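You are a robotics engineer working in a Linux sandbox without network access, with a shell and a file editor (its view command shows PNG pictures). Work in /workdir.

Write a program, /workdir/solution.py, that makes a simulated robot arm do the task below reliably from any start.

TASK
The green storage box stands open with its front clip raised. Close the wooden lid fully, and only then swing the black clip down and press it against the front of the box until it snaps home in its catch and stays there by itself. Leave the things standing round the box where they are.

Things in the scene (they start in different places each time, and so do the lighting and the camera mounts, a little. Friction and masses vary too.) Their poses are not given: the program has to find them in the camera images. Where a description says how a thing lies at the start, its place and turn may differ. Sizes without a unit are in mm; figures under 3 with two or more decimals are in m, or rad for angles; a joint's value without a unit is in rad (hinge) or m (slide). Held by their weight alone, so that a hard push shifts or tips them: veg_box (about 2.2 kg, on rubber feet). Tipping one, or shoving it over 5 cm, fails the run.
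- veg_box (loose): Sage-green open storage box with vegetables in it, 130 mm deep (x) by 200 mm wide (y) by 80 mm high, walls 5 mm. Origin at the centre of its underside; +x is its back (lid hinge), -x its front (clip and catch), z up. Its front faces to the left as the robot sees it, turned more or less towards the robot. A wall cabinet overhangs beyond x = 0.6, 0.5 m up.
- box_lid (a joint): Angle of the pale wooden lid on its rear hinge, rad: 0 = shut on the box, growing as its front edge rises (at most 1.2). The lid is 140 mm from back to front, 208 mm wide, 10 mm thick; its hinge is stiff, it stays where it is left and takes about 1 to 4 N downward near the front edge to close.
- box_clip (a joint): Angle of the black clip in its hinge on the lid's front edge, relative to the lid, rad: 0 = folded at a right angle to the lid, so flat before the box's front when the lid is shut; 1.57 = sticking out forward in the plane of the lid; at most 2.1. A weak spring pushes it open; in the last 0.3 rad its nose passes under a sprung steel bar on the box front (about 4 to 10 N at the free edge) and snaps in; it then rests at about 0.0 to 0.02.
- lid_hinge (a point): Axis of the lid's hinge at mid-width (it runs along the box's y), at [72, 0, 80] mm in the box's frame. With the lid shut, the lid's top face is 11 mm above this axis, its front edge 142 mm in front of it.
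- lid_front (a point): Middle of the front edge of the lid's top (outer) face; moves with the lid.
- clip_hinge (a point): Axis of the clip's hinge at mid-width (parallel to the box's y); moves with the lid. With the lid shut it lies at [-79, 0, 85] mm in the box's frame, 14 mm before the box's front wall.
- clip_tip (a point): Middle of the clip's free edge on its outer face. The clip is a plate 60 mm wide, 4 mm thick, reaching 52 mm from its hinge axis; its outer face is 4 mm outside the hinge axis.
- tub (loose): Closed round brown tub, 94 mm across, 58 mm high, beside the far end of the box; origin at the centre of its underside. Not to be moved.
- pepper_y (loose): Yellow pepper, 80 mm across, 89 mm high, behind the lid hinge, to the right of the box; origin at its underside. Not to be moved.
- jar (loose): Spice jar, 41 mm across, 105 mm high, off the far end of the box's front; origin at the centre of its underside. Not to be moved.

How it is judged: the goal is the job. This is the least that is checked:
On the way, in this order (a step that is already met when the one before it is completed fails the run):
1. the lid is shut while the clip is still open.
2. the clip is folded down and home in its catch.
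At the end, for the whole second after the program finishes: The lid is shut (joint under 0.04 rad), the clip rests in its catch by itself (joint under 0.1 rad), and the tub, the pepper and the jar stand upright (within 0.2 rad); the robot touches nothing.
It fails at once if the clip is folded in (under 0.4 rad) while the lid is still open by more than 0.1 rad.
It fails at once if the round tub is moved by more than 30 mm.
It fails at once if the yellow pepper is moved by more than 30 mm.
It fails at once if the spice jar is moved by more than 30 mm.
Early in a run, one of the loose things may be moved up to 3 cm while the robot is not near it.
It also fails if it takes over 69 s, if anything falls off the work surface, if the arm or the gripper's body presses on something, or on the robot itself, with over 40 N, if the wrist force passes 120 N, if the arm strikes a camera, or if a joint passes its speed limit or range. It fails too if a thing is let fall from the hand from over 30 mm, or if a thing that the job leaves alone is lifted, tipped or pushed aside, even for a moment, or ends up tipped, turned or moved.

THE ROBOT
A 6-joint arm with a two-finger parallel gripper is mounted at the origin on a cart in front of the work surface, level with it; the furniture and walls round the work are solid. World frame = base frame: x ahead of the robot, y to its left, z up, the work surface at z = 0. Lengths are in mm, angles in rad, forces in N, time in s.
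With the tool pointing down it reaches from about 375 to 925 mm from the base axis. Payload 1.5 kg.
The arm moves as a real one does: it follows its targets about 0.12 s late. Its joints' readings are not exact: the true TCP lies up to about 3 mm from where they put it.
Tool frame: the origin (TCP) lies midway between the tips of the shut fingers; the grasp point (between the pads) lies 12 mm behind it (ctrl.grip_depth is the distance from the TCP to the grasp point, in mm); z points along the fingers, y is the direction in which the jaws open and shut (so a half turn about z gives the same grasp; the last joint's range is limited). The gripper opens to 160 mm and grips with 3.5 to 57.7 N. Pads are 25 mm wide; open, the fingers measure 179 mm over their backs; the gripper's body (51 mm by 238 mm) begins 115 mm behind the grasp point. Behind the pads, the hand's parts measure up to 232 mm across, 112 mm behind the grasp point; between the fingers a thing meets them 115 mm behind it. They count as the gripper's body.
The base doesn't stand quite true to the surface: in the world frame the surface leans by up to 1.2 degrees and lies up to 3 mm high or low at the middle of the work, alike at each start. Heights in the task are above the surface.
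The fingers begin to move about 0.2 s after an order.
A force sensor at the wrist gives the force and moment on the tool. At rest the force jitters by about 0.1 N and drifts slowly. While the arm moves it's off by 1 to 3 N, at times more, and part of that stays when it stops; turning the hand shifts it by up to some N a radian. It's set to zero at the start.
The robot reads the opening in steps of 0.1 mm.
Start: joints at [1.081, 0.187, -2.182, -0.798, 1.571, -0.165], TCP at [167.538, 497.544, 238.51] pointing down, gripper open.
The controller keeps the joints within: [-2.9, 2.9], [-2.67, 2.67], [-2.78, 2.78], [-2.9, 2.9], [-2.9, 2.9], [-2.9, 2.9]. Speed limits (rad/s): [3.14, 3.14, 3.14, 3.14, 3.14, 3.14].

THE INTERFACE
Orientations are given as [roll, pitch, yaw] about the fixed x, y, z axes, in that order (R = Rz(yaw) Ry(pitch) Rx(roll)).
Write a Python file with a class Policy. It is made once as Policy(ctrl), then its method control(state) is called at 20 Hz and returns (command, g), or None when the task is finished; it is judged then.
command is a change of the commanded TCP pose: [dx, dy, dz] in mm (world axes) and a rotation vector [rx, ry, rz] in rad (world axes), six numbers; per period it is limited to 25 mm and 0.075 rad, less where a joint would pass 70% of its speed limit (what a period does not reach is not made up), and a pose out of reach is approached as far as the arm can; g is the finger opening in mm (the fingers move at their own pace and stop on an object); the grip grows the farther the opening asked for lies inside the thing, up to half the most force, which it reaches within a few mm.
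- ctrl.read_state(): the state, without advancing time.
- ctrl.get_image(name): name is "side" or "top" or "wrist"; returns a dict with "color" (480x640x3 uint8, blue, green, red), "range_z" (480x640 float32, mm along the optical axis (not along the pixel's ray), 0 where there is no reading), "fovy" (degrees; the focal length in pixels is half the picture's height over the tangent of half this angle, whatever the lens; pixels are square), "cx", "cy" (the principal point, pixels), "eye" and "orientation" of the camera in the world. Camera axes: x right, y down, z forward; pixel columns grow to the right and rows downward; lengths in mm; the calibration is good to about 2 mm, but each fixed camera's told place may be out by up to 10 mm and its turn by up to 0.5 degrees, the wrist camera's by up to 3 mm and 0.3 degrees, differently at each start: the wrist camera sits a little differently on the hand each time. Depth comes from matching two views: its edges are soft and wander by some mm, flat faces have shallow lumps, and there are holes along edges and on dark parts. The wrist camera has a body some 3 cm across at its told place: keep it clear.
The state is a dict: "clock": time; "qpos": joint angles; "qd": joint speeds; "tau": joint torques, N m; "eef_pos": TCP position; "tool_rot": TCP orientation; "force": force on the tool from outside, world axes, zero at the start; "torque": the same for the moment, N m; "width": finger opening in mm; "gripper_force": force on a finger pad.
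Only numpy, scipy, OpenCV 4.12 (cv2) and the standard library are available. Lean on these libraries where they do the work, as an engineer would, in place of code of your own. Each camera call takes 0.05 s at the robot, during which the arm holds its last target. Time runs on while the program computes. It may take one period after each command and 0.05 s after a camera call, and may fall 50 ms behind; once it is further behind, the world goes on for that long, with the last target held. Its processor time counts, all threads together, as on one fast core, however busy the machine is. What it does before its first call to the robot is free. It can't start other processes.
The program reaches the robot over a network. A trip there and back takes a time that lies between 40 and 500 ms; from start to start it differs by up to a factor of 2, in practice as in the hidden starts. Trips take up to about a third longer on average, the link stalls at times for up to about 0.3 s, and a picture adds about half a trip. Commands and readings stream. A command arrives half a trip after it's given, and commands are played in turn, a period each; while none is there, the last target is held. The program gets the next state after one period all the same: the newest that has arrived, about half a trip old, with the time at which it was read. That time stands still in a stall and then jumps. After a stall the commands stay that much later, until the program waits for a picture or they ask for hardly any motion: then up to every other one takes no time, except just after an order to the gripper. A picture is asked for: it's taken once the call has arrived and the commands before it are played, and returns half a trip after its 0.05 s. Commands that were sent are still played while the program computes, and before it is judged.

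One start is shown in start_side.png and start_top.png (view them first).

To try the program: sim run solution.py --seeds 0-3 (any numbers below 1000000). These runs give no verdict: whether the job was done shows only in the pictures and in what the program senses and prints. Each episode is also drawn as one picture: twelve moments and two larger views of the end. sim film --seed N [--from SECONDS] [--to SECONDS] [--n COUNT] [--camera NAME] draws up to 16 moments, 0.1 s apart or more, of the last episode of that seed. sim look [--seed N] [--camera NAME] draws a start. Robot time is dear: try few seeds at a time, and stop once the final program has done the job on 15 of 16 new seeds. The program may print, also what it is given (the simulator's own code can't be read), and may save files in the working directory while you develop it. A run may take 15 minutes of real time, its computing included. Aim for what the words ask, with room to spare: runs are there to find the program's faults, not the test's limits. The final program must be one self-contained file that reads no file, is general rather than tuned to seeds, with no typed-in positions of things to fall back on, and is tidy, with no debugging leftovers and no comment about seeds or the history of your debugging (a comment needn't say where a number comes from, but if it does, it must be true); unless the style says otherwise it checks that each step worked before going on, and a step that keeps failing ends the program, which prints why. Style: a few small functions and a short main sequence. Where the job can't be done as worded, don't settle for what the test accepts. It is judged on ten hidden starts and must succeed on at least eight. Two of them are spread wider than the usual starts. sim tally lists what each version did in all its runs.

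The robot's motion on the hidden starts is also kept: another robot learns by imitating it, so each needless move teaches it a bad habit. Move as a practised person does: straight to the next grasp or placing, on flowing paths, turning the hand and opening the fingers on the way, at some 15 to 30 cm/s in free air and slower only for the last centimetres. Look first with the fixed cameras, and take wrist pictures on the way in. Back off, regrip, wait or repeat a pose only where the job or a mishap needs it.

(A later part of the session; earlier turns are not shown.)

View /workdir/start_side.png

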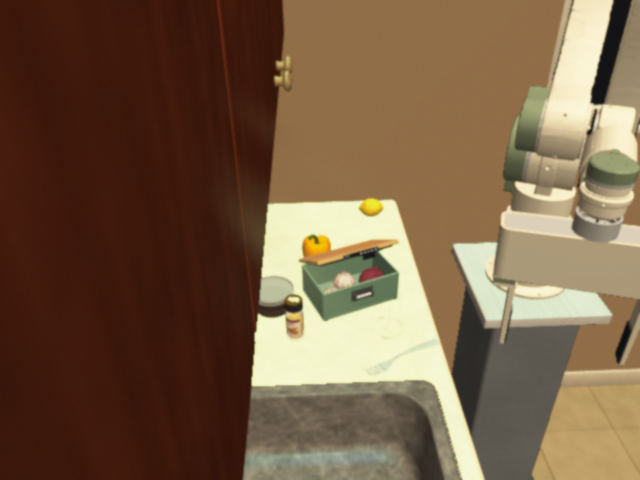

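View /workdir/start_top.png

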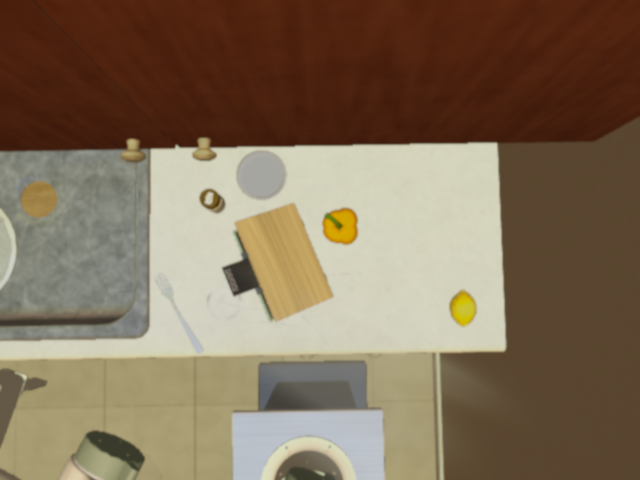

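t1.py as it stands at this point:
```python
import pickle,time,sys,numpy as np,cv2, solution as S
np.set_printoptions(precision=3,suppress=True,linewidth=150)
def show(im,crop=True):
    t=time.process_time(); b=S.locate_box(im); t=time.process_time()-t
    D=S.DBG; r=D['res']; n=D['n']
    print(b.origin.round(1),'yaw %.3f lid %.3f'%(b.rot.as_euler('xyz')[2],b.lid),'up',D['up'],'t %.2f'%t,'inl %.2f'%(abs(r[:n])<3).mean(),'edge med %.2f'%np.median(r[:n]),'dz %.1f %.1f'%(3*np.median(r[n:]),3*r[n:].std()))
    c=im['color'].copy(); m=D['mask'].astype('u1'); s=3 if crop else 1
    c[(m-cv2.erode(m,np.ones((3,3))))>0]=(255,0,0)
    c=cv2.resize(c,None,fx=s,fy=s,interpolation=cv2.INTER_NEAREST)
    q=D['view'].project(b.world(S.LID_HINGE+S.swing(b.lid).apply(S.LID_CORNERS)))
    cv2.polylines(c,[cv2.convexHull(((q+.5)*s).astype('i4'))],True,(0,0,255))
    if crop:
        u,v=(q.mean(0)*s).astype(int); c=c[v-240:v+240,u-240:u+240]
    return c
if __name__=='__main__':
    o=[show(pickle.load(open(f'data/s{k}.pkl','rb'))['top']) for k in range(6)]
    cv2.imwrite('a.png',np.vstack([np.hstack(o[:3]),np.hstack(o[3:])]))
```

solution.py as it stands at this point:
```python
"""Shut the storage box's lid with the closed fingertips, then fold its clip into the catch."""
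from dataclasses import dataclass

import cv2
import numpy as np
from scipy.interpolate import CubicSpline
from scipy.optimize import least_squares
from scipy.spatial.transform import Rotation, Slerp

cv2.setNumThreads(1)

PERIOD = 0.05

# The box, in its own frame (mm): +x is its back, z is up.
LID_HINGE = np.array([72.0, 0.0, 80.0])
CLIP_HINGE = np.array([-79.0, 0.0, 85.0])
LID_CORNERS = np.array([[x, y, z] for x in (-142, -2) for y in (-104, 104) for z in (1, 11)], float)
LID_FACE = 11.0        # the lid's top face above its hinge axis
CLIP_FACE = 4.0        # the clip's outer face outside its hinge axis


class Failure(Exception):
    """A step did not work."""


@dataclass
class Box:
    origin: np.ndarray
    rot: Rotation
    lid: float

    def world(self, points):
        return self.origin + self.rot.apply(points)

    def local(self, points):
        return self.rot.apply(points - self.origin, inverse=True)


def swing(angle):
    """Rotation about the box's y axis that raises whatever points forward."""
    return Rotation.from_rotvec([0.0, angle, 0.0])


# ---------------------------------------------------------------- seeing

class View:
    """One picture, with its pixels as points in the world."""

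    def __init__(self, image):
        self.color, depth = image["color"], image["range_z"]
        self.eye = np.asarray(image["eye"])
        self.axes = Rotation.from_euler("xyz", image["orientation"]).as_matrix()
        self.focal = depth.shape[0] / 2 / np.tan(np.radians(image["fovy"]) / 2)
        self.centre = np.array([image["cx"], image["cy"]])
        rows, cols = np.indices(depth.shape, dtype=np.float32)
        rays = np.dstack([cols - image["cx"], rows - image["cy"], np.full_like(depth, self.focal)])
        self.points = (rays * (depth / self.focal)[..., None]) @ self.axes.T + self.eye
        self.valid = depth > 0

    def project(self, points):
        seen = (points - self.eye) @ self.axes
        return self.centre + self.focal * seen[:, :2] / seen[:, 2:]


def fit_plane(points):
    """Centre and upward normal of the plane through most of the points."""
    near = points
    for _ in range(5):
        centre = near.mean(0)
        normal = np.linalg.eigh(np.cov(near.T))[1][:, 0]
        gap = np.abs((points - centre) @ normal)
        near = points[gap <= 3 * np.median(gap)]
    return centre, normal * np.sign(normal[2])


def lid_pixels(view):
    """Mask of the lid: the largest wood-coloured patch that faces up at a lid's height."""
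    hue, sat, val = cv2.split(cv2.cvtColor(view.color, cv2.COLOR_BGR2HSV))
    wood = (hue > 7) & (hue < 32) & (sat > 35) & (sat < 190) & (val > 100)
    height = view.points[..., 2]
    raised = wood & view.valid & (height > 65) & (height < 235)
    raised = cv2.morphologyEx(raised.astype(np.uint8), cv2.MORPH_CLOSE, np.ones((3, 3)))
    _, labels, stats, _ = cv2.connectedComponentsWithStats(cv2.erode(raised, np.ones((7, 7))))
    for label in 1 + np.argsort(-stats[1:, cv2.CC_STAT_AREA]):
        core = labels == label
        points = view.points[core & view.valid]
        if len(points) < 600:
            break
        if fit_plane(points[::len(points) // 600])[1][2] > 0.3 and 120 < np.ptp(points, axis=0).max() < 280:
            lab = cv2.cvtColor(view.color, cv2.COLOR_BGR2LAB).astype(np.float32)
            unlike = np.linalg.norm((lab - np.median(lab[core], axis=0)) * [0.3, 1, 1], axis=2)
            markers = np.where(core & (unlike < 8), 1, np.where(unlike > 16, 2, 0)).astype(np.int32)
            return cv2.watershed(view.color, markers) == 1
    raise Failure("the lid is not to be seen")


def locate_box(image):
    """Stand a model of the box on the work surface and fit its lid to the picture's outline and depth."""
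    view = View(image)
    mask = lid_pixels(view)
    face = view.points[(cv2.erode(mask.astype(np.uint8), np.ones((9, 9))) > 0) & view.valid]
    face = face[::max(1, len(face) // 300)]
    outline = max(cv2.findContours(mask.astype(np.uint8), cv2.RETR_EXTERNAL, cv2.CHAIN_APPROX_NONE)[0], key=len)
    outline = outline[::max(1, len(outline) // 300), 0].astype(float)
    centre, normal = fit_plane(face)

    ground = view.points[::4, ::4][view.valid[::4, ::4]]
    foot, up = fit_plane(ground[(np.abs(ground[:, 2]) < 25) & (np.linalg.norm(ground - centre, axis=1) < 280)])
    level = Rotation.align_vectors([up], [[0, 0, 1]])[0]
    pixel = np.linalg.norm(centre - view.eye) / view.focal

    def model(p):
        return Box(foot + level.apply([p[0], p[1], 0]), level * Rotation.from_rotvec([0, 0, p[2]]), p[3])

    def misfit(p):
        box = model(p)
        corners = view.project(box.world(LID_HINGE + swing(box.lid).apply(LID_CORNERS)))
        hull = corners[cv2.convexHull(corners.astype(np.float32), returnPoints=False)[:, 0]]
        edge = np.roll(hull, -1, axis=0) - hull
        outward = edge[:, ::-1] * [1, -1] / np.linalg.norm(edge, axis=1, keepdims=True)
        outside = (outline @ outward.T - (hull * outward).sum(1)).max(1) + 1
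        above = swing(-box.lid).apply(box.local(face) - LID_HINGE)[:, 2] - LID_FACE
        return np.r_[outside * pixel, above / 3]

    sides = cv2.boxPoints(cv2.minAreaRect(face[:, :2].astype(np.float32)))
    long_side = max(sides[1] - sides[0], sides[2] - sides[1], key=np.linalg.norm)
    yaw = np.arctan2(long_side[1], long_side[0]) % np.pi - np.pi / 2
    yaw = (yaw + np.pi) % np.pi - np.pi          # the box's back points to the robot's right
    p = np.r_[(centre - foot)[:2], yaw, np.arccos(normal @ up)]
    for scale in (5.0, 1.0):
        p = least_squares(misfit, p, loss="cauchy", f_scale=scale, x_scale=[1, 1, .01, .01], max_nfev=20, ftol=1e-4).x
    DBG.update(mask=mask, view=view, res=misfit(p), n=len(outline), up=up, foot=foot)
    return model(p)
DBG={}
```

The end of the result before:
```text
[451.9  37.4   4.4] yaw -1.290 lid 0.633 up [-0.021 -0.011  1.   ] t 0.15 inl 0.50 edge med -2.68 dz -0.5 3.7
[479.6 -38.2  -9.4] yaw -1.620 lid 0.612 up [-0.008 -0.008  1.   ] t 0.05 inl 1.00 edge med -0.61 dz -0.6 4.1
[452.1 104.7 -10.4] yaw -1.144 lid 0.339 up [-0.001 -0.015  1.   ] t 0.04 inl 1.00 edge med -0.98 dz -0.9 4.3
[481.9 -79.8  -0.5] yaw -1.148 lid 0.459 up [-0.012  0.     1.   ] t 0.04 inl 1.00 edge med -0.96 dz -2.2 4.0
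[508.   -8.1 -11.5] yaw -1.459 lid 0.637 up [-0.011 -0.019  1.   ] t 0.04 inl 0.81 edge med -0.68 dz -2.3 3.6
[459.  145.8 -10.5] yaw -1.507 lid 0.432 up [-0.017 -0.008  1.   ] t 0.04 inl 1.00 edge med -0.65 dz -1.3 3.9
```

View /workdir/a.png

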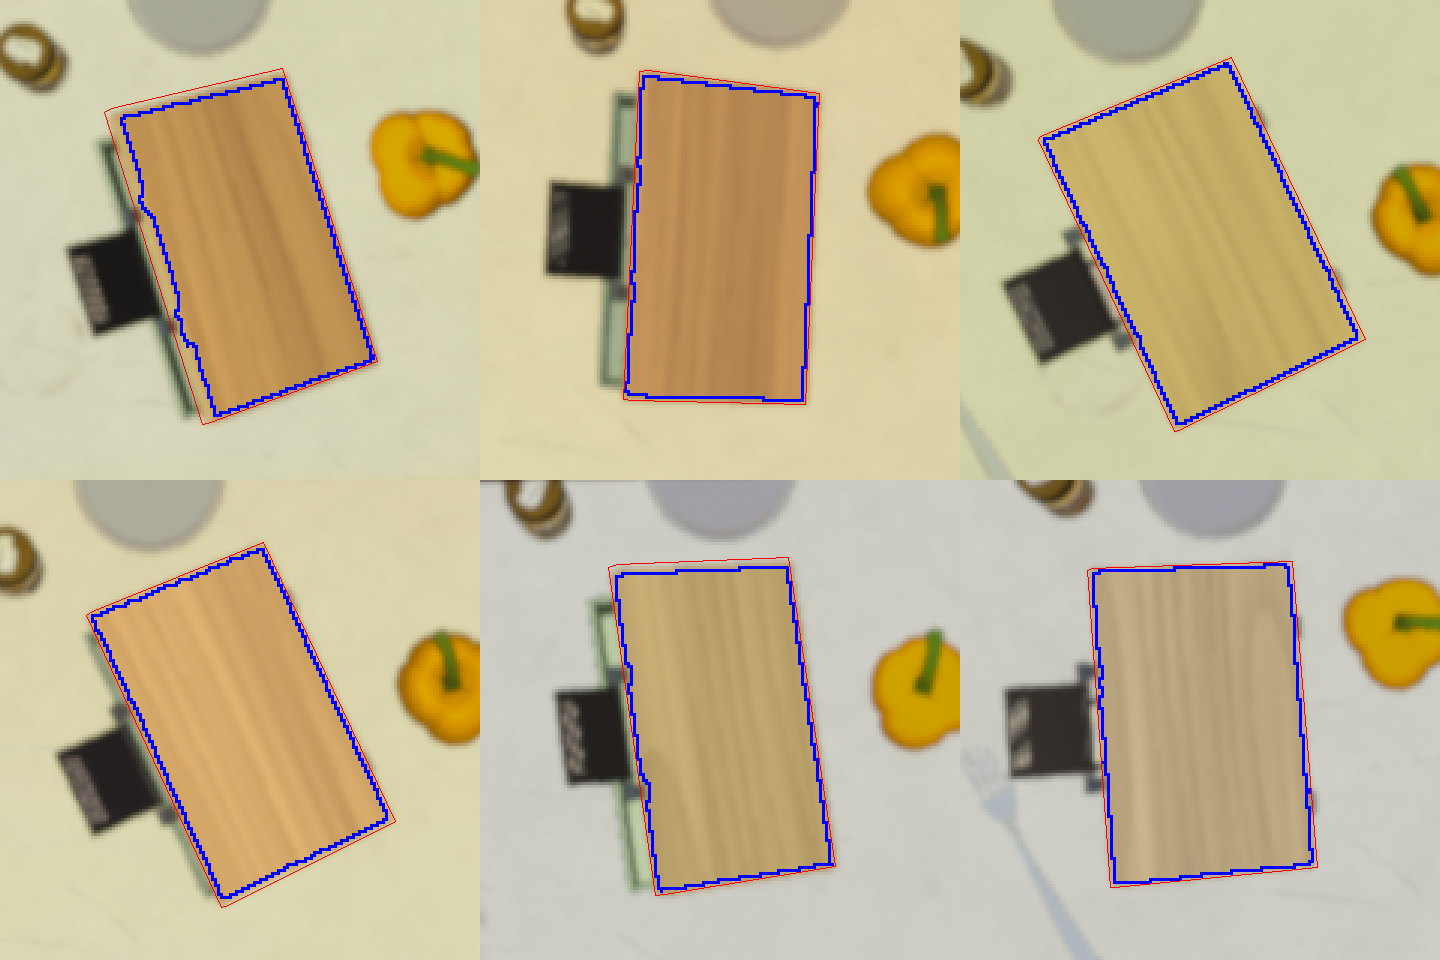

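```bash
cd /workdir; python3 - <<'E'
s=open('solution.py').read()
s=s.replace("""            markers = np.where(core & (unlike < 8), 1, np.where(unlike > 16, 2, 0)).astype(np.int32)
""","""            other = cv2.erode((unlike > 16).astype(np.uint8), np.ones((3, 3))) > 0
            markers = np.select([core & (unlike < 8), other], [1, 2]).astype(np.int32)
""")
s+='''

# ---------------------------------------------------------------- poses of the hand

TIP_HALF = 12.5        # half the width of the fingertips
LID_REACH = 115.0      # where the lid is pushed, from its hinge
CLIP_REACH = 42.0      # where the clip is pushed, from its hinge
CLIP_LEAN = 0.3        # the fingers' lean towards the box when pressing the clip
TOOL_DOWN = Rotation.from_euler("xyz", [np.pi, 0, np.pi])   # box frame, camera on the front side


def pose(box, point, lean=0.0):
    return box.world(point), box.rot * swing(-lean) * TOOL_DOWN


def touch(box, hinge, angle, reach, offset, lean=0.0):
    """Pose with the fingertips' leading edge on a hinged plate that is raised by `angle` from pointing forward."""
    edge = swing(-lean).apply([TIP_HALF, 0, 0]) * np.clip((angle + lean) / 0.3, -1, 1)
    slack = TIP_HALF * abs(np.sin(angle + lean)) - edge @ swing(angle).apply([0, 0, 1])
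    return pose(box, hinge + swing(angle).apply([-reach, 0, offset + slack]) + edge, lean)


def on_lid(box, angle, gap=0.0):
    return touch(box, LID_HINGE, angle, LID_REACH, LID_FACE + gap)


def on_clip(box, angle, gap=0.0):
    lean = np.interp(angle, [0.6, 2.1], [CLIP_LEAN, 0.1])
    return touch(box, CLIP_HINGE, angle - np.pi / 2, CLIP_REACH, CLIP_FACE + gap, lean)


def look_poses(box):
    """A way in over the raised clip to where the wrist camera sees the whole lid."""
    hinge = LID_HINGE + swing(box.lid).apply(CLIP_HINGE - LID_HINGE)
    clear = hinge[2] + 52 * np.sin(min(box.lid + 0.53, np.pi / 2)) + 20
    return [pose(box, [hinge[0] - 70, 0, clear + 8]), pose(box, [hinge[0] + 10, 0, clear])]


# ---------------------------------------------------------------- moving

class Arm:
    """Keeps the commanded pose; its moves are generators of one command a period."""

    def __init__(self, state):
        self.state = state
        self.pos = np.array(state["eef_pos"], float)
        self.rot = Rotation.from_euler("xyz", state["tool_rot"])

    def step(self, pos, rot):
        command = np.r_[pos - self.pos, (rot * self.rot.inv()).as_rotvec()]
        self.pos, self.rot = pos, rot
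        return command, 0.0

    def glide(self, poses, speeds, end_speed=0.0, accel=500.0):
        """One smooth move through the poses, each leg at no more than its speed (mm/s)."""
        points = np.array([self.pos] + [p for p, _ in poses])
        knots = np.r_[0, np.cumsum(np.linalg.norm(np.diff(points, axis=0), axis=1) + 1e-3)]
        path = CubicSpline(knots, points, bc_type="natural")
        turn = Slerp(knots, Rotation.concatenate([self.rot] + [r for _, r in poses]))
        s = np.linspace(0, knots[-1], 200)
        cap = np.broadcast_to(speeds, len(poses))[np.searchsorted(knots[1:-1], s)] ** 2.0
        cap = np.minimum(cap, accel / (np.linalg.norm(path(s, 2), axis=1) + 1e-9))
        cap[0], cap[-1] = 0.0, end_speed ** 2
        speed = np.sqrt((cap + 2 * accel * np.abs(s[:, None] - s)).min(1))
        times = np.r_[0, np.cumsum(2 * np.diff(s) / (speed[1:] + speed[:-1]))]
        ticks = np.linspace(0, times[-1], int(np.ceil(times[-1] / PERIOD)) + 1)[1:]
        along = np.interp(ticks, times, s)
        for pos, rot in zip(path(along), turn(along)):
            yield self.step(pos, rot)

    def hold(self, seconds):
        for _ in range(round(seconds / PERIOD)):
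            yield self.step(self.pos, self.rot)

    def creep(self, direction, force, travel, speed):
        for _ in range(round(travel / speed / PERIOD)):
            if -self.state["force"] @ direction > force:
                return
            yield self.step(self.pos + direction * speed * PERIOD, self.rot)


class Policy:
    def __init__(self, ctrl):
        self.ctrl = ctrl
        self.arm = Arm(ctrl.read_state())
        self.job = self.run()

    def control(self, state):
        self.arm.state = state
        return next(self.job, None)

    def run(self):
        arm = self.arm
        box = locate_box(self.ctrl.get_image("top"))
        yield from arm.glide(look_poses(box), 280)
        box = locate_box(self.ctrl.get_image("wrist"))
        arc = [on_lid(box, a) for a in np.linspace(box.lid, 0.05, 5)]
        yield from arm.glide([on_lid(box, box.lid, 15)] + arc, [150, 80, 100, 100, 100, 100])
        yield from arm.hold(0.6)
        yield from arm.creep(box.rot.apply([0, 0, -1]), 12, 14, 4)
        yield from arm.hold(0.6)
        arc = [on_clip(box, a) for a in np.linspace(1.9, 0.35, 6)]
        yield from arm.glide([on_lid(box, 0, 12)] + arc, 100)
        yield from arm.hold(0.6)
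        yield from arm.creep(box.rot.apply([1, 0, 0]), 15, 20, 5)
        yield from arm.hold(0.6)
        yield from arm.glide([pose(box, [-125, 0, 60], CLIP_LEAN), pose(box, [-150, 0, 130], CLIP_LEAN)], 200)
        self.ctrl.get_image("wrist")
'''
open('solution.py','w').write(s)
E
cat > mkdev.py <<'E'
import sys
s=open(sys.argv[1] if len(sys.argv)>1 else 'solution.py').read()
s+='''

import pickle, os, time
_P=Policy; _locate=locate_box; _LOG=dict(st=[],im=[],box=[])
def locate_box(*a,**k):
    b=_locate(*a,**k); _LOG['box'].append((b.origin,b.rot.as_quat(),b.lid))
    print('box',b.origin.round(1),round(b.rot.as_euler('xyz')[2],3),'lid',round(b.lid,3)); return b
class _C:
    def __init__(s,c): s.c=c
    def __getattr__(s,n): return getattr(s.c,n)
    def get_image(s,n):
        im=s.c.get_image(n); _LOG['im'].append((n,len(_LOG['st']),im)); return im
class Policy(_P):
    def __init__(s,c): super().__init__(_C(c))
    def control(s,st):
        r=None
        try:
            r=super().control(st)
            _LOG['st'].append((st,s.arm.pos.copy(),s.arm.rot.as_quat()))
        finally:
            if r is None:
                k='%.0f_%.0f'%tuple(_LOG['box'][0][0][:2]) if _LOG['box'] else 'none%d'%os.getpid()
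                os.makedirs('logs',exist_ok=True); pickle.dump(_LOG,open(f'logs/{k}.pkl','wb')); print('log',k)
        return r
'''
open('dev.py','w').write(s)
E
python3 t1.py; python3 mkdev.py; sim run dev.py --seeds 0
```

```text
[450.   35.3   4.3] yaw -1.288 lid 0.624 up [-0.021 -0.011  1.   ] t 0.15 inl 1.00 edge med -0.76 dz -1.2 4.0
[479.8 -39.2  -9.4] yaw -1.619 lid 0.587 up [-0.008 -0.008  1.   ] t 0.05 inl 1.00 edge med -0.03 dz 1.0 4.0
[452.2 104.4 -10.4] yaw -1.144 lid 0.334 up [-0.001 -0.015  1.   ] t 0.04 inl 1.00 edge med -0.18 dz -0.4 4.3
[482.9 -80.5  -0.5] yaw -1.150 lid 0.425 up [-0.012  0.     1.   ] t 0.04 inl 1.00 edge med -0.33 dz -0.3 3.9
[506.6 -10.2 -11.6] yaw -1.460 lid 0.602 up [-0.011 -0.019  1.   ] t 0.05 inl 0.98 edge med -0.60 dz -0.8 3.6
[459.  145.6 -10.4] yaw -1.508 lid 0.428 up [-0.017 -0.008  1.   ] t 0.04 inl 0.98 edge med -0.42 dz -0.7 3.9
seed 0: ran (18.78 s, 0.12 s of it while the program computed)
  peaks (forces smoothed over 0.04 s; joint_speed as a share of its limit): {'wrist_N': 34.69, 'joint_speed': 0.25}
  printed:
    box [479.8 -39.2  -9.4] -1.619 lid 0.587
    box [475.3 -42.4  -3.9] -1.608 lid 0.572
    log 480_-39
seed 0 drawn, picture: /workdir/pics/film_7_0.png
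1 run
```

View /workdir/pics/film_7_0.png

```bash
cd /workdir; cat > rd.py <<'E'
import pickle,sys,numpy as np,cv2,solution as S
from scipy.spatial.transform import Rotation as R
np.set_printoptions(precision=1,suppress=True,linewidth=170,formatter={'float':lambda x:'%7.1f'%x})
L=pickle.load(open(f'logs/{sys.argv[1]}.pkl','rb')); o,q,l=L['box'][1]; b=S.Box(o,R.from_quat(q),l)
step=int(sys.argv[2]) if len(sys.argv)>2 else 2
for i,(st,p,r) in enumerate(L['st']):
    if i%step==0: print('%3d %5.2f'%(i,st['clock']),'cmd',b.local(p),'act',b.local(st['eef_pos']),'F',b.rot.inv().apply(st['force']),'w %.0f'%st['width'],'dr %.3f'%(R.from_quat(r).inv()*R.from_euler('xyz',st['tool_rot'])).magnitude())
print([(n,i) for n,i,_ in L['im']])
E
python3 rd.py 480_-39; python3 - <<'E'
import pickle,cv2,numpy as np,t1
L=pickle.load(open('logs/480_-39.pkl','rb'))
o=[t1.show(L['im'][k][2],False) for k in (1,2)]
d=[cv2.applyColorMap(np.clip(L['im'][k][2]['range_z']/2,0,255).astype('u1'),cv2.COLORMAP_TURBO) for k in (1,2)]
cv2.imwrite('a.png',np.vstack([np.hstack(o),np.hstack(d)]))
E
```

View /workdir/a.png

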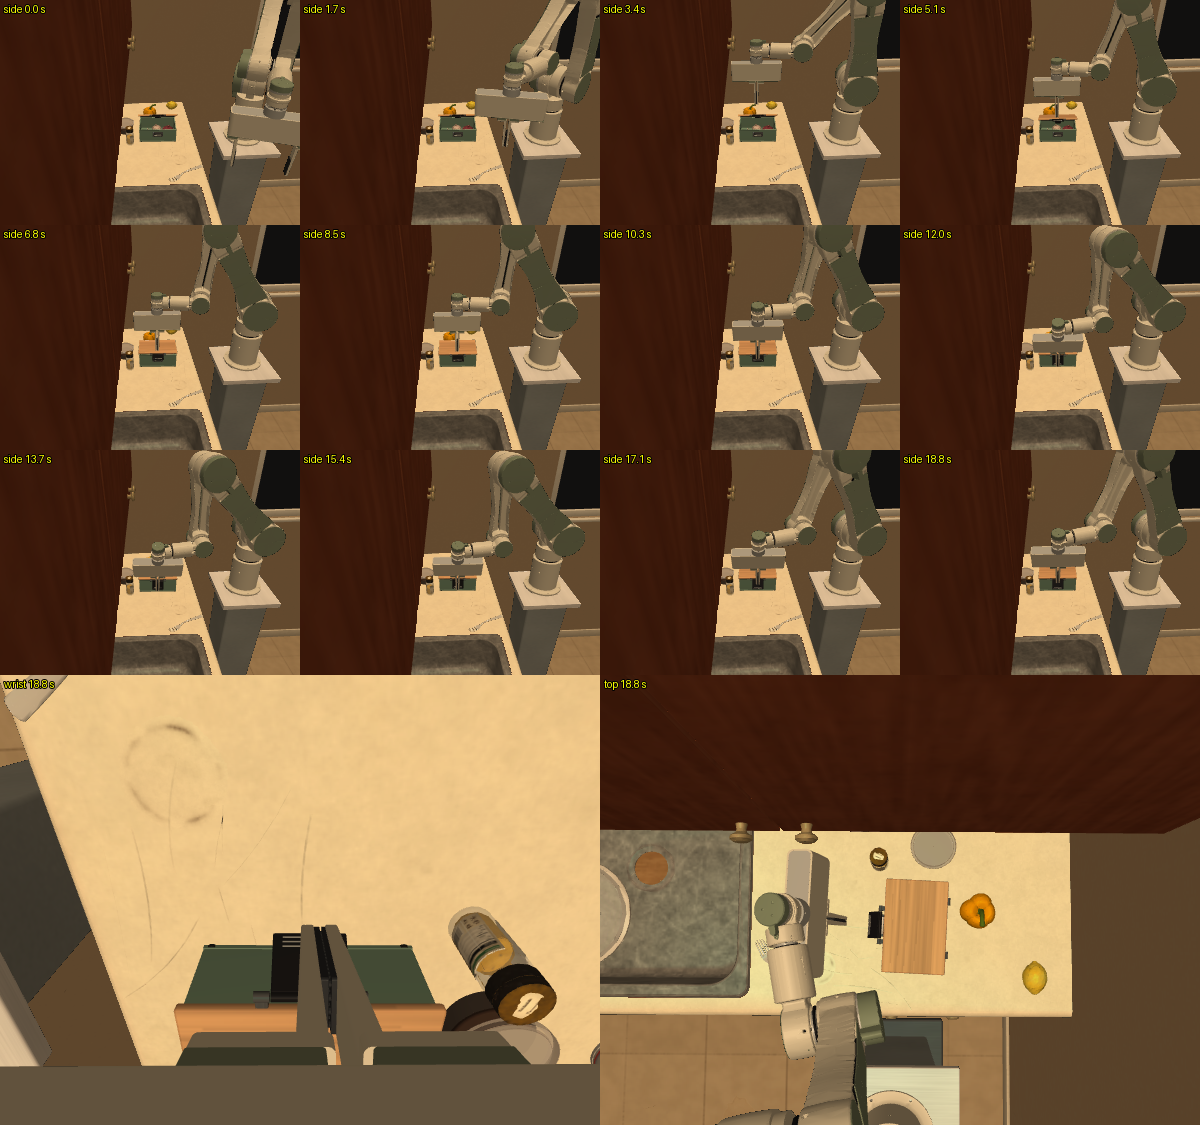

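```text
  0  0.00 cmd [ -527.7  -325.8   238.5] act [ -528.6  -327.1   238.5] F [    0.0     0.0     0.0] w 160 dr 0.001
  2  0.53 cmd [ -524.9  -322.0   238.7] act [ -528.7  -327.1   238.5] F [    0.1    -0.1    -0.1] w 160 dr 0.003
  4  0.61 cmd [ -518.3  -313.2   239.1] act [ -528.7  -327.1   238.5] F [    0.0     0.1     0.2] w 160 dr 0.008
  6  0.71 cmd [ -508.4  -299.8   239.7] act [ -528.6  -327.1   238.5] F [    0.2    -0.1    -0.0] w 160 dr 0.016
  8  0.82 cmd [ -495.1  -282.1   240.4] act [ -528.3  -325.5   239.3] F [   -0.4    -0.8     0.0] w 160 dr 0.023
 10  0.91 cmd [ -478.5  -260.1   241.3] act [ -526.2  -321.5   240.0] F [   -0.5    -1.0    -0.3] w 154 dr 0.033
 12  1.02 cmd [ -459.7  -235.6   242.3] act [ -519.5  -312.8   240.2] F [   -0.8    -0.8    -0.3] w 135 dr 0.044
 14  1.12 cmd [ -440.5  -211.4   243.2] act [ -509.5  -299.1   240.8] F [   -1.1    -0.9    -0.1] w 113 dr 0.050
 16  1.22 cmd [ -421.2  -187.9   244.1] act [ -497.7  -283.2   241.6] F [   -0.6     0.2    -0.7] w 94 dr 0.056
 18  1.32 cmd [ -401.7  -165.1   244.8] act [ -481.3  -261.4   242.6] F [   -0.6    -1.7    -0.3] w 72 dr 0.057
 20  1.40 cmd [ -381.8  -143.1   245.4] act [ -467.7  -243.5   243.5] F [   -1.4    -0.4    -0.5] w 57 dr 0.062
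 22  1.51 cmd [ -361.6  -122.2   245.8] act [ -447.0  -217.1   244.6] F [   -0.4     0.4    -0.4] w 35 dr 0.062
 24  1.62 cmd [ -341.0  -102.4   246.1] act [ -426.0  -191.3   245.6] F [   -0.6    -0.3     0.5] w 13 dr 0.062
 26  1.73 cmd [ -320.0   -83.8   246.2] act [ -404.9  -166.4   246.5] F [   -0.8     0.1    -0.4] w 1 dr 0.061
 28  1.82 cmd [ -298.5   -66.6   246.0] act [ -386.8  -146.1   247.2] F [   -0.4    -0.3    -0.6] w 0 dr 0.062
 30  1.91 cmd [ -276.5   -50.9   245.7] act [ -368.3  -126.7   247.6] F [   -0.0     0.3     0.2] w 0 dr 0.063
 32  2.02 cmd [ -253.9   -36.9   245.1] act [ -343.9  -104.1   247.7] F [   -0.5     0.2    -0.6] w 0 dr 0.061
 34  2.12 cmd [ -230.7   -24.6   244.2] act [ -322.9   -85.4   247.9] F [   -0.4    -0.8    -0.0] w 0 dr 0.061
 36  2.21 cmd [ -206.9   -14.2   243.0] act [ -305.0   -71.1   247.7] F [   -0.1    -1.5     0.0] w 0 dr 0.063
 38  2.33 cmd [ -182.3    -5.9   241.6] act [ -279.4   -52.5   247.3] F [   -0.8    -0.1     0.2] w 0 dr 0.061
 40  2.42 cmd [ -157.0     0.3   239.8] act [ -258.8   -39.4   246.8] F [   -0.4     0.0    -0.1] w 0 dr 0.062
 42  2.52 cmd [ -131.0     4.2   237.6] act [ -233.9   -25.9   245.9] F [   -0.0    -1.0     0.0] w 0 dr 0.061
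 44  2.62 cmd [ -105.2     5.7   235.2] act [ -212.2   -15.6   245.3] F [   -0.3    -0.2    -0.3] w 0 dr 0.051
 46  2.72 cmd [  -83.4     5.6   233.1] act [ -187.9    -6.3   244.4] F [   -1.4     0.1    -0.7] w 0 dr 0.037
 48  2.83 cmd [  -66.3     5.0   231.3] act [ -160.6     0.5   242.4] F [   -0.6    -0.3     0.1] w 0 dr 0.021
 50  2.92 cmd [  -54.0     4.5   230.0] act [ -134.6     4.7   240.3] F [   -0.0     0.7    -0.2] w 0 dr 0.009
 52  3.02 cmd [  -46.9     4.1   229.3] act [ -110.9     6.3   237.7] F [    1.6    -0.5     0.7] w 0 dr 0.006
 54  3.12 cmd [  -44.1     3.9   229.0] act [  -86.5     6.2   234.9] F [    0.5    -0.3    -0.5] w 0 dr 0.005
 56  3.65 cmd [  -41.7     3.8   227.1] act [  -46.1     4.7   230.6] F [   -0.4    -0.6    -0.2] w 0 dr 0.006
 58  3.75 cmd [  -34.2     3.3   221.4] act [  -46.1     4.7   230.5] F [   -0.3    -0.5    -0.5] w 0 dr 0.006
 60  3.83 cmd [  -22.4     2.5   211.9] act [  -46.0     4.7   230.4] F [   -0.1    -0.7    -0.2] w 0 dr 0.007
 62  3.94 cmd [   -9.8     1.6   200.2] act [  -45.8     4.8   230.2] F [   -0.7    -0.8    -0.3] w 0 dr 0.008
 64  4.04 cmd [   -0.6     0.8   188.3] act [  -43.1     5.1   228.8] F [   -0.9    -0.4     0.8] w 0 dr 0.010
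 66  4.15 cmd [    3.6     0.3   177.2] act [  -35.7     4.7   223.1] F [   -0.9    -0.4     0.6] w 0 dr 0.010
 68  4.25 cmd [    3.1     0.0   167.3] act [  -24.0     3.8   213.5] F [    0.1    -0.2     0.8] w 0 dr 0.010
 70  4.35 cmd [   -0.1    -0.0   160.3] act [  -11.6     2.5   201.5] F [    0.9    -0.4    -0.6] w 0 dr 0.010
 72  4.43 cmd [   -4.5    -0.0   153.8] act [   -3.5     1.7   191.4] F [    0.4    -0.8    -0.0] w 0 dr 0.009
 74  4.53 cmd [   -9.9     0.0   146.6] act [    2.0     1.1   179.8] F [    0.2    -0.4    -0.5] w 0 dr 0.008
 76  4.65 cmd [  -15.1    -0.0   138.5] act [    2.4     0.5   167.9] F [    0.0    -0.2    -0.7] w 0 dr 0.008
 78  4.75 cmd [  -19.4    -0.0   129.8] act [   -0.0     0.6   160.6] F [    0.6    -0.6     0.1] w 0 dr 0.007
 80  4.83 cmd [  -24.5     0.0   121.5] act [   -3.5     1.0   155.5] F [    0.4    -0.3    -0.2] w 0 dr 0.007
 82  4.94 cmd [  -30.4     0.0   113.8] act [   -9.4     1.5   148.6] F [    0.5    -1.2     2.4] w 0 dr 0.006
 84  5.04 cmd [  -35.7    -0.0   105.6] act [  -14.9     1.7   140.7] F [    0.0    -1.4     1.7] w 0 dr 0.006
 86  5.14 cmd [  -39.1    -0.0    99.4] act [  -19.6     1.8   132.0] F [   -0.0    -1.9     0.7] w 0 dr 0.007
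 88  5.25 cmd [  -40.2     0.0    97.3] act [  -24.1     1.8   122.8] F [    2.5    -0.7     0.8] w 0 dr 0.004
 90  5.35 cmd [  -40.2     0.0    97.3] act [  -29.9     2.0   115.1] F [    0.8    -0.5     1.5] w 0 dr 0.005
 92  5.44 cmd [  -40.2     0.0    97.3] act [  -34.8     2.2   107.8] F [    0.9    -0.5     1.1] w 0 dr 0.005
 94  5.55 cmd [  -40.2     0.0    97.3] act [  -39.0     1.3   100.3] F [    0.1    -0.1     0.7] w 0 dr 0.005
 96  5.62 cmd [  -40.2     0.0    97.3] act [  -40.6     0.7    98.0] F [   -0.0    -0.6    -0.1] w 0 dr 0.006
 98  5.73 cmd [  -40.2     0.0    97.3] act [  -41.5     0.9    98.2] F [   -0.0    -0.1     0.6] w 0 dr 0.006
100  5.85 cmd [  -40.2     0.0    97.3] act [  -41.6     0.9    98.4] F [   -0.1    -0.3    -0.1] w 0 dr 0.006
102  5.93 cmd [  -40.2     0.0    96.9] act [  -41.6     0.9    98.6] F [   -0.2    -0.3    -0.1] w 0 dr 0.006
104  6.05 cmd [  -40.2     0.0    96.5] act [  -41.7     0.8    98.6] F [    0.0    -0.4     0.0] w 0 dr 0.006
106  6.14 cmd [  -40.2     0.0    96.1] act [  -41.7     0.8    98.6] F [   -0.1    -0.4    -0.1] w 0 dr 0.006
108  6.25 cmd [  -40.2     0.0    95.7] act [  -41.8     0.8    98.6] F [   -0.2    -0.4    -0.1] w 0 dr 0.006
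110  6.34 cmd [  -40.2     0.0    95.3] act [  -41.7     1.1    98.8] F [   -0.2    -0.3    -0.0] w 0 dr 0.006
112  6.44 cmd [  -40.2     0.0    94.9] act [  -41.7     1.1    98.4] F [   -0.2    -0.5    -0.1] w 0 dr 0.006
114  6.54 cmd [  -40.2     0.0    94.5] act [  -41.7     1.0    97.8] F [   -0.1    -0.8     0.9] w 0 dr 0.006
116  6.65 cmd [  -40.2     0.0    94.1] act [  -41.8     0.9    97.2] F [   -0.3    -0.5     0.6] w 0 dr 0.006
118  6.75 cmd [  -40.2     0.0    93.7] act [  -41.8     0.9    96.7] F [   -0.7    -0.3     0.9] w 0 dr 0.007
120  6.85 cmd [  -40.2     0.0    93.3] act [  -41.9     0.9    96.3] F [   -0.8    -0.2     0.8] w 0 dr 0.007
122  6.95 cmd [  -40.2     0.0    92.9] act [  -41.9     0.9    95.8] F [   -0.9    -0.4     1.0] w 0 dr 0.007
124  7.05 cmd [  -40.2     0.0    92.5] act [  -41.8     0.8    95.4] F [   -0.6    -0.2     0.8] w 0 dr 0.006
126  7.13 cmd [  -40.2     0.0    92.1] act [  -41.8     0.8    95.0] F [   -0.8    -0.5     0.8] w 0 dr 0.006
128  7.24 cmd [  -40.2     0.0    91.7] act [  -41.8     0.7    94.6] F [   -1.0     0.0     0.6] w 0 dr 0.006
130  7.34 cmd [  -40.2     0.0    91.3] act [  -41.8     0.7    94.2] F [   -0.6    -0.0     0.7] w 0 dr 0.006
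132  7.44 cmd [  -40.2     0.0    90.9] act [  -41.7     0.7    93.7] F [   -0.7    -0.3     0.6] w 0 dr 0.006
134  7.55 cmd [  -40.2     0.0    90.5] act [  -41.7     0.7    93.3] F [   -0.9     0.0     0.8] w 0 dr 0.006
136  7.64 cmd [  -40.2     0.0    90.1] act [  -41.7     0.7    92.9] F [   -0.9     0.1     0.7] w 0 dr 0.006
138  7.74 cmd [  -40.2     0.0    89.7] act [  -41.7     0.7    92.5] F [   -1.0    -0.1     0.7] w 0 dr 0.006
140  7.83 cmd [  -40.2     0.0    89.3] act [  -41.7     0.7    92.2] F [   -1.0    -0.2     0.9] w 0 dr 0.006
142  7.94 cmd [  -40.2     0.0    88.9] act [  -41.7     0.6    91.7] F [   -1.1    -0.2     0.8] w 0 dr 0.006
144  8.05 cmd [  -40.2     0.0    88.5] act [  -41.7     0.6    91.3] F [   -1.3    -0.2     0.8] w 0 dr 0.006
146  8.15 cmd [  -40.2     0.0    88.1] act [  -41.8     0.7    91.1] F [   -1.7    -3.5     6.7] w 0 dr 0.006
148  8.25 cmd [  -40.2     0.0    87.7] act [  -41.8     0.8    91.0] F [   -1.7    -6.3    11.9] w 0 dr 0.006
150  8.35 cmd [  -40.2     0.0    87.7] act [  -41.8     0.8    91.0] F [   -2.0    -9.2    16.8] w 0 dr 0.006
152  8.45 cmd [  -40.2     0.0    87.7] act [  -41.8     0.9    90.9] F [   -2.6   -11.9    21.6] w 0 dr 0.006
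154  8.54 cmd [  -40.2     0.0    87.7] act [  -41.8     0.9    90.8] F [   -2.9   -14.3    25.9] w 0 dr 0.006
156  8.65 cmd [  -40.2     0.0    87.7] act [  -41.8     1.0    90.7] F [   -3.0   -16.8    30.2] w 0 dr 0.007
158  8.74 cmd [  -40.2     0.0    87.7] act [  -41.8     1.0    90.7] F [   -3.0   -17.1    30.5] w 0 dr 0.007
160  8.83 cmd [  -40.2     0.0    87.7] act [  -41.8     1.0    90.7] F [   -3.1   -17.1    30.4] w 0 dr 0.007
162  8.95 cmd [  -40.3     0.0    90.2] act [  -41.8     1.0    90.7] F [   -3.2   -17.1    30.5] w 0 dr 0.007
164  9.03 cmd [  -41.2     0.0    97.5] act [  -41.8     1.0    90.7] F [   -3.1   -17.0    30.4] w 0 dr 0.007
166  9.15 cmd [  -44.8    -0.0   105.8] act [  -41.8     1.0    90.7] F [   -3.1   -17.0    30.4] w 0 dr 0.013
168  9.24 cmd [  -52.2    -0.0   111.6] act [  -41.8     1.0    90.7] F [   -3.1   -17.0    30.2] w 0 dr 0.032
170  9.35 cmd [  -62.3    -0.0   114.9] act [  -41.7     0.4    91.3] F [   -0.5     1.6     0.6] w 0 dr 0.052
172  9.44 cmd [  -73.9    -0.0   115.7] act [  -42.5    -2.1    94.8] F [   -0.4    -1.2    -0.7] w 0 dr 0.073
174  9.55 cmd [  -85.7    -0.0   114.1] act [  -45.1    -0.1   105.4] F [    1.0    -0.2     0.1] w 0 dr 0.083
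176  9.65 cmd [  -96.5    -0.0   110.1] act [  -52.7     0.7   112.5] F [    1.1    -0.1     0.6] w 0 dr 0.086
178  9.73 cmd [ -105.0     0.0   104.0] act [  -59.1     0.9   115.3] F [    0.4    -0.3     0.5] w 0 dr 0.095
180  9.85 cmd [ -110.8    -0.0    96.0] act [  -69.9     0.2   116.2] F [   -0.1    -0.6     0.5] w 0 dr 0.103
182  9.95 cmd [ -116.0    -0.0    88.0] act [  -81.6     0.6   116.5] F [   -0.3    -0.8     0.1] w 0 dr 0.108
184 10.05 cmd [ -121.8    -0.0    80.1] act [  -93.2     0.4   113.8] F [   -0.8    -0.6    -0.0] w 0 dr 0.111
186 10.15 cmd [ -126.8    -0.0    71.1] act [ -103.1     0.2   108.6] F [   -0.9    -0.4    -0.1] w 0 dr 0.115
188 10.24 cmd [ -128.2     0.0    62.5] act [ -109.5     0.4   102.2] F [   -0.9    -1.2     0.6] w 0 dr 0.115
190 10.35 cmd [ -124.5    -0.0    55.1] act [ -115.3     0.1    92.7] F [    0.5    -0.5    -0.6] w 0 dr 0.113
192 10.43 cmd [ -117.0    -0.0    48.4] act [ -119.5     0.1    85.9] F [    0.1    -0.3    -0.2] w 0 dr 0.114
194 10.54 cmd [ -111.1     0.0    44.5] act [ -125.3     0.8    77.5] F [    0.4     0.1     0.8] w 0 dr 0.094
196 10.63 cmd [ -109.1    -0.0    43.2] act [ -129.2     0.9    69.2] F [    0.1     0.2     0.2] w 0 dr 0.074
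198 10.74 cmd [ -109.1    -0.0    43.2] act [ -128.7     0.7    60.4] F [   -0.3    -0.3     0.3] w 0 dr 0.048
200 10.85 cmd [ -109.1    -0.0    43.2] act [ -123.1     0.7    52.6] F [   -0.4    -0.8    -0.5] w 0 dr 0.023
202 10.95 cmd [ -109.1    -0.0    43.2] act [ -116.8     0.9    47.0] F [   -0.4    -0.0    -1.0] w 0 dr 0.012
204 11.04 cmd [ -109.1    -0.0    43.2] act [ -112.1     0.7    44.5] F [   -0.1    -0.2    -0.8] w 0 dr 0.008
206 11.14 cmd [ -109.1    -0.0    43.2] act [ -110.8     0.8    44.3] F [   -0.4    -1.2    -0.7] w 0 dr 0.007
208 11.24 cmd [ -109.1    -0.0    43.2] act [ -110.6     1.0    44.6] F [   -0.5    -0.8    -0.8] w 0 dr 0.006
210 11.35 cmd [ -108.6     0.0    43.2] act [ -110.6     1.0    44.6] F [   -0.6    -0.8    -0.8] w 0 dr 0.006
212 11.45 cmd [ -108.1     0.0    43.2] act [ -110.6     1.0    44.6] F [   -0.6    -0.7    -0.8] w 0 dr 0.006
214 11.55 cmd [ -107.6     0.0    43.2] act [ -110.6     0.9    44.6] F [   -0.8    -0.3    -0.7] w 0 dr 0.006
216 11.65 cmd [ -107.1     0.0    43.2] act [ -110.6     0.9    44.6] F [   -0.8    -0.4    -0.7] w 0 dr 0.006
218 11.75 cmd [ -106.6     0.0    43.2] act [ -110.4     0.8    44.7] F [   -0.5    -0.3    -0.7] w 0 dr 0.006
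220 11.85 cmd [ -106.1     0.0    43.2] act [ -109.9     0.8    44.7] F [   -0.7    -0.5    -0.8] w 0 dr 0.006
222 11.95 cmd [ -105.6     0.0    43.2] act [ -109.3     0.8    44.8] F [   -0.7    -0.1    -1.1] w 0 dr 0.006
224 12.04 cmd [ -105.1     0.0    43.2] act [ -108.8     0.8    44.7] F [   -0.7    -0.4    -0.9] w 0 dr 0.006
226 12.14 cmd [ -104.6     0.0    43.2] act [ -108.2     0.8    44.6] F [   -0.8    -0.2    -1.0] w 0 dr 0.006
228 12.24 cmd [ -104.1     0.0    43.2] act [ -107.7     0.7    44.5] F [   -1.0    -0.4    -0.9] w 0 dr 0.006
230 12.35 cmd [ -103.6     0.0    43.2] act [ -107.1     0.7    44.5] F [   -1.1    -0.4    -0.8] w 0 dr 0.006
232 12.44 cmd [ -103.1     0.0    43.2] act [ -106.7     0.7    44.5] F [   -1.3    -0.6    -0.7] w 0 dr 0.006
234 12.55 cmd [ -102.6     0.0    43.2] act [ -106.1     0.7    44.5] F [   -1.1    -0.3    -0.6] w 0 dr 0.006
236 12.63 cmd [ -102.1     0.0    43.2] act [ -105.7     0.7    44.4] F [   -1.1    -0.5    -0.5] w 0 dr 0.006
238 12.74 cmd [ -101.6     0.0    43.2] act [ -105.6     0.7    44.4] F [   -2.2    -0.4    -0.3] w 0 dr 0.007
240 12.85 cmd [ -101.1     0.0    43.2] act [ -105.5     0.7    44.4] F [   -3.3    -0.7    -0.1] w 0 dr 0.008
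242 12.93 cmd [ -100.6     0.0    43.2] act [ -105.4     0.7    44.3] F [   -4.3    -0.8     0.3] w 0 dr 0.009
244 13.05 cmd [ -100.1     0.0    43.2] act [ -105.3     0.7    44.3] F [   -5.9    -0.9     0.9] w 0 dr 0.011
246 13.15 cmd [  -99.6     0.0    43.2] act [ -105.2     0.7    44.3] F [   -7.1    -1.0     1.4] w 0 dr 0.012
248 13.24 cmd [  -99.1     0.0    43.2] act [ -105.0     0.7    44.2] F [   -7.4    -1.0     0.6] w 0 dr 0.012
250 13.33 cmd [  -98.6     0.0    43.2] act [ -105.0     0.7    44.2] F [   -8.2    -1.4     1.1] w 0 dr 0.014
252 13.44 cmd [  -98.1     0.0    43.2] act [ -104.9     0.8    44.2] F [   -9.3    -1.9     1.7] w 0 dr 0.015
254 13.53 cmd [  -97.6     0.0    43.2] act [ -104.9     0.8    44.2] F [  -10.1    -1.9     2.1] w 0 dr 0.016
256 13.63 cmd [  -97.1     0.0    43.2] act [ -104.8     0.8    44.1] F [  -10.7    -2.2     2.7] w 0 dr 0.017
258 13.73 cmd [  -96.6     0.0    43.2] act [ -103.6     0.9    44.2] F [   -8.6    -0.5     0.9] w 0 dr 0.015
260 13.84 cmd [  -96.1     0.0    43.2] act [ -103.2     1.0    44.2] F [   -9.3    -0.9     1.2] w 0 dr 0.016
262 13.95 cmd [  -95.6     0.0    43.2] act [ -103.1     1.0    44.2] F [  -10.7    -1.5     1.9] w 0 dr 0.017
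264 14.05 cmd [  -95.1     0.0    43.2] act [ -102.3     1.0    44.2] F [   -9.3    -0.7     0.6] w 0 dr 0.016
266 14.14 cmd [  -94.6     0.0    43.2] act [ -101.5     1.0    44.2] F [   -8.8    -0.5     0.6] w 0 dr 0.015
268 14.25 cmd [  -94.1     0.0    43.2] act [ -101.4     1.0    44.2] F [  -10.1    -1.0     1.6] w 0 dr 0.017
270 14.35 cmd [  -93.6     0.0    43.2] act [ -101.2     1.1    44.2] F [  -10.5    -0.9     1.3] w 0 dr 0.017
272 14.43 cmd [  -93.1     0.0    43.2] act [ -100.0     1.1    44.3] F [   -7.9    -0.3     0.1] w 0 dr 0.015
274 14.53 cmd [  -92.6     0.0    43.2] act [  -99.7     1.1    44.2] F [   -9.0    -0.7     1.2] w 0 dr 0.016
276 14.63 cmd [  -92.1     0.0    43.2] act [  -99.6     1.1    44.2] F [  -10.0    -0.9     1.4] w 0 dr 0.017
278 14.75 cmd [  -91.6     0.0    43.2] act [  -98.6     1.1    44.3] F [   -8.2    -0.4     0.4] w 0 dr 0.016
280 14.85 cmd [  -91.1     0.0    43.2] act [  -98.0     1.1    44.2] F [   -8.7    -0.4     0.9] w 0 dr 0.016
282 14.94 cmd [  -90.6     0.0    43.2] act [  -98.0     1.1    44.2] F [   -9.8    -0.8     1.3] w 0 dr 0.017
284 15.03 cmd [  -90.1     0.0    43.2] act [  -97.8     1.1    44.2] F [  -10.4    -0.7     1.3] w 0 dr 0.017
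286 15.14 cmd [  -89.6     0.0    43.2] act [  -96.4     1.1    44.3] F [   -8.3    -0.7     0.5] w 0 dr 0.015
288 15.25 cmd [  -89.1     0.0    43.2] act [  -96.3     1.1    44.2] F [   -9.6    -0.8     1.5] w 0 dr 0.016
290 15.34 cmd [  -89.1     0.0    43.2] act [  -96.2     1.1    44.2] F [  -10.4    -1.2     1.6] w 0 dr 0.017
292 15.43 cmd [  -89.1     0.0    43.2] act [  -95.2     1.1    44.3] F [   -8.5    -0.3     0.4] w 0 dr 0.016
294 15.55 cmd [  -89.1     0.0    43.2] act [  -94.6     1.1    44.2] F [   -8.8    -0.7     0.8] w 0 dr 0.016
296 15.64 cmd [  -89.1     0.0    43.2] act [  -94.5     1.2    44.2] F [   -9.9    -0.7     1.4] w 0 dr 0.017
298 15.74 cmd [  -89.1     0.0    43.2] act [  -94.5     1.2    44.2] F [  -10.2    -0.7     1.4] w 0 dr 0.017
300 15.84 cmd [  -89.1     0.0    43.2] act [  -94.5     1.2    44.2] F [  -10.3    -0.8     1.2] w 0 dr 0.017
302 15.93 cmd [  -91.6     0.0    44.1] act [  -94.5     1.1    44.2] F [  -10.3    -0.6     1.5] w 0 dr 0.017
304 16.04 cmd [  -99.0     0.0    46.6] act [  -94.5     1.2    44.2] F [  -10.1    -0.8     1.4] w 0 dr 0.017
306 16.13 cmd [ -110.8     0.0    51.3] act [  -94.5     1.1    44.2] F [  -10.2    -0.8     1.4] w 0 dr 0.017
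308 16.25 cmd [ -124.4     0.0    59.5] act [  -94.5     1.2    44.2] F [  -10.2    -0.7     1.3] w 0 dr 0.017
310 16.33 cmd [ -134.4    -0.0    71.0] act [  -94.6     1.0    44.4] F [   -7.3     2.7    -1.9] w 0 dr 0.015
312 16.40 cmd [ -141.9    -0.0    87.8] act [  -94.8     0.1    45.3] F [   -1.0     0.2    -1.6] w 0 dr 0.006
314 16.53 cmd [ -146.3    -0.0   105.6] act [ -106.1    -1.0    49.9] F [   -0.2    -0.9    -0.6] w 0 dr 0.005
316 16.63 cmd [ -148.5    -0.0   119.0] act [ -119.3    -0.2    57.4] F [   -1.8    -0.9    -0.5] w 0 dr 0.002
318 16.73 cmd [ -149.6    -0.0   127.2] act [ -126.0    -0.4    63.2] F [    1.1    -0.2    -1.6] w 0 dr 0.002
320 16.85 cmd [ -150.0     0.0   130.0] act [ -136.0    -1.9    76.6] F [    0.1    -0.4    -1.1] w 0 dr 0.006
[('top', 0), ('wrist', 55), ('wrist', 321)]
[475.3 -42.4  -3.9] yaw -1.608 lid 0.572 up [-0.005 -0.008  1.   ] t 0.14 inl 0.67 edge med -0.76 dz -0.6 1.4
Traceback (most recent call last):
  File "<stdin>", line 3, in <module>
  File "/workdir/t1.py", line 4, in show
    t=time.process_time(); b=S.locate_box(im); t=time.process_time()-t
                             ~~~~~~~~~~~~^^^^
  File "/workdir/solution.py", line 101, in locate_box
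    mask = lid_pixels(view)
  File "/workdir/solution.py", line 95, in lid_pixels
    raise Failure("the lid is not to be seen")
solution.Failure: the lid is not to be seen
```

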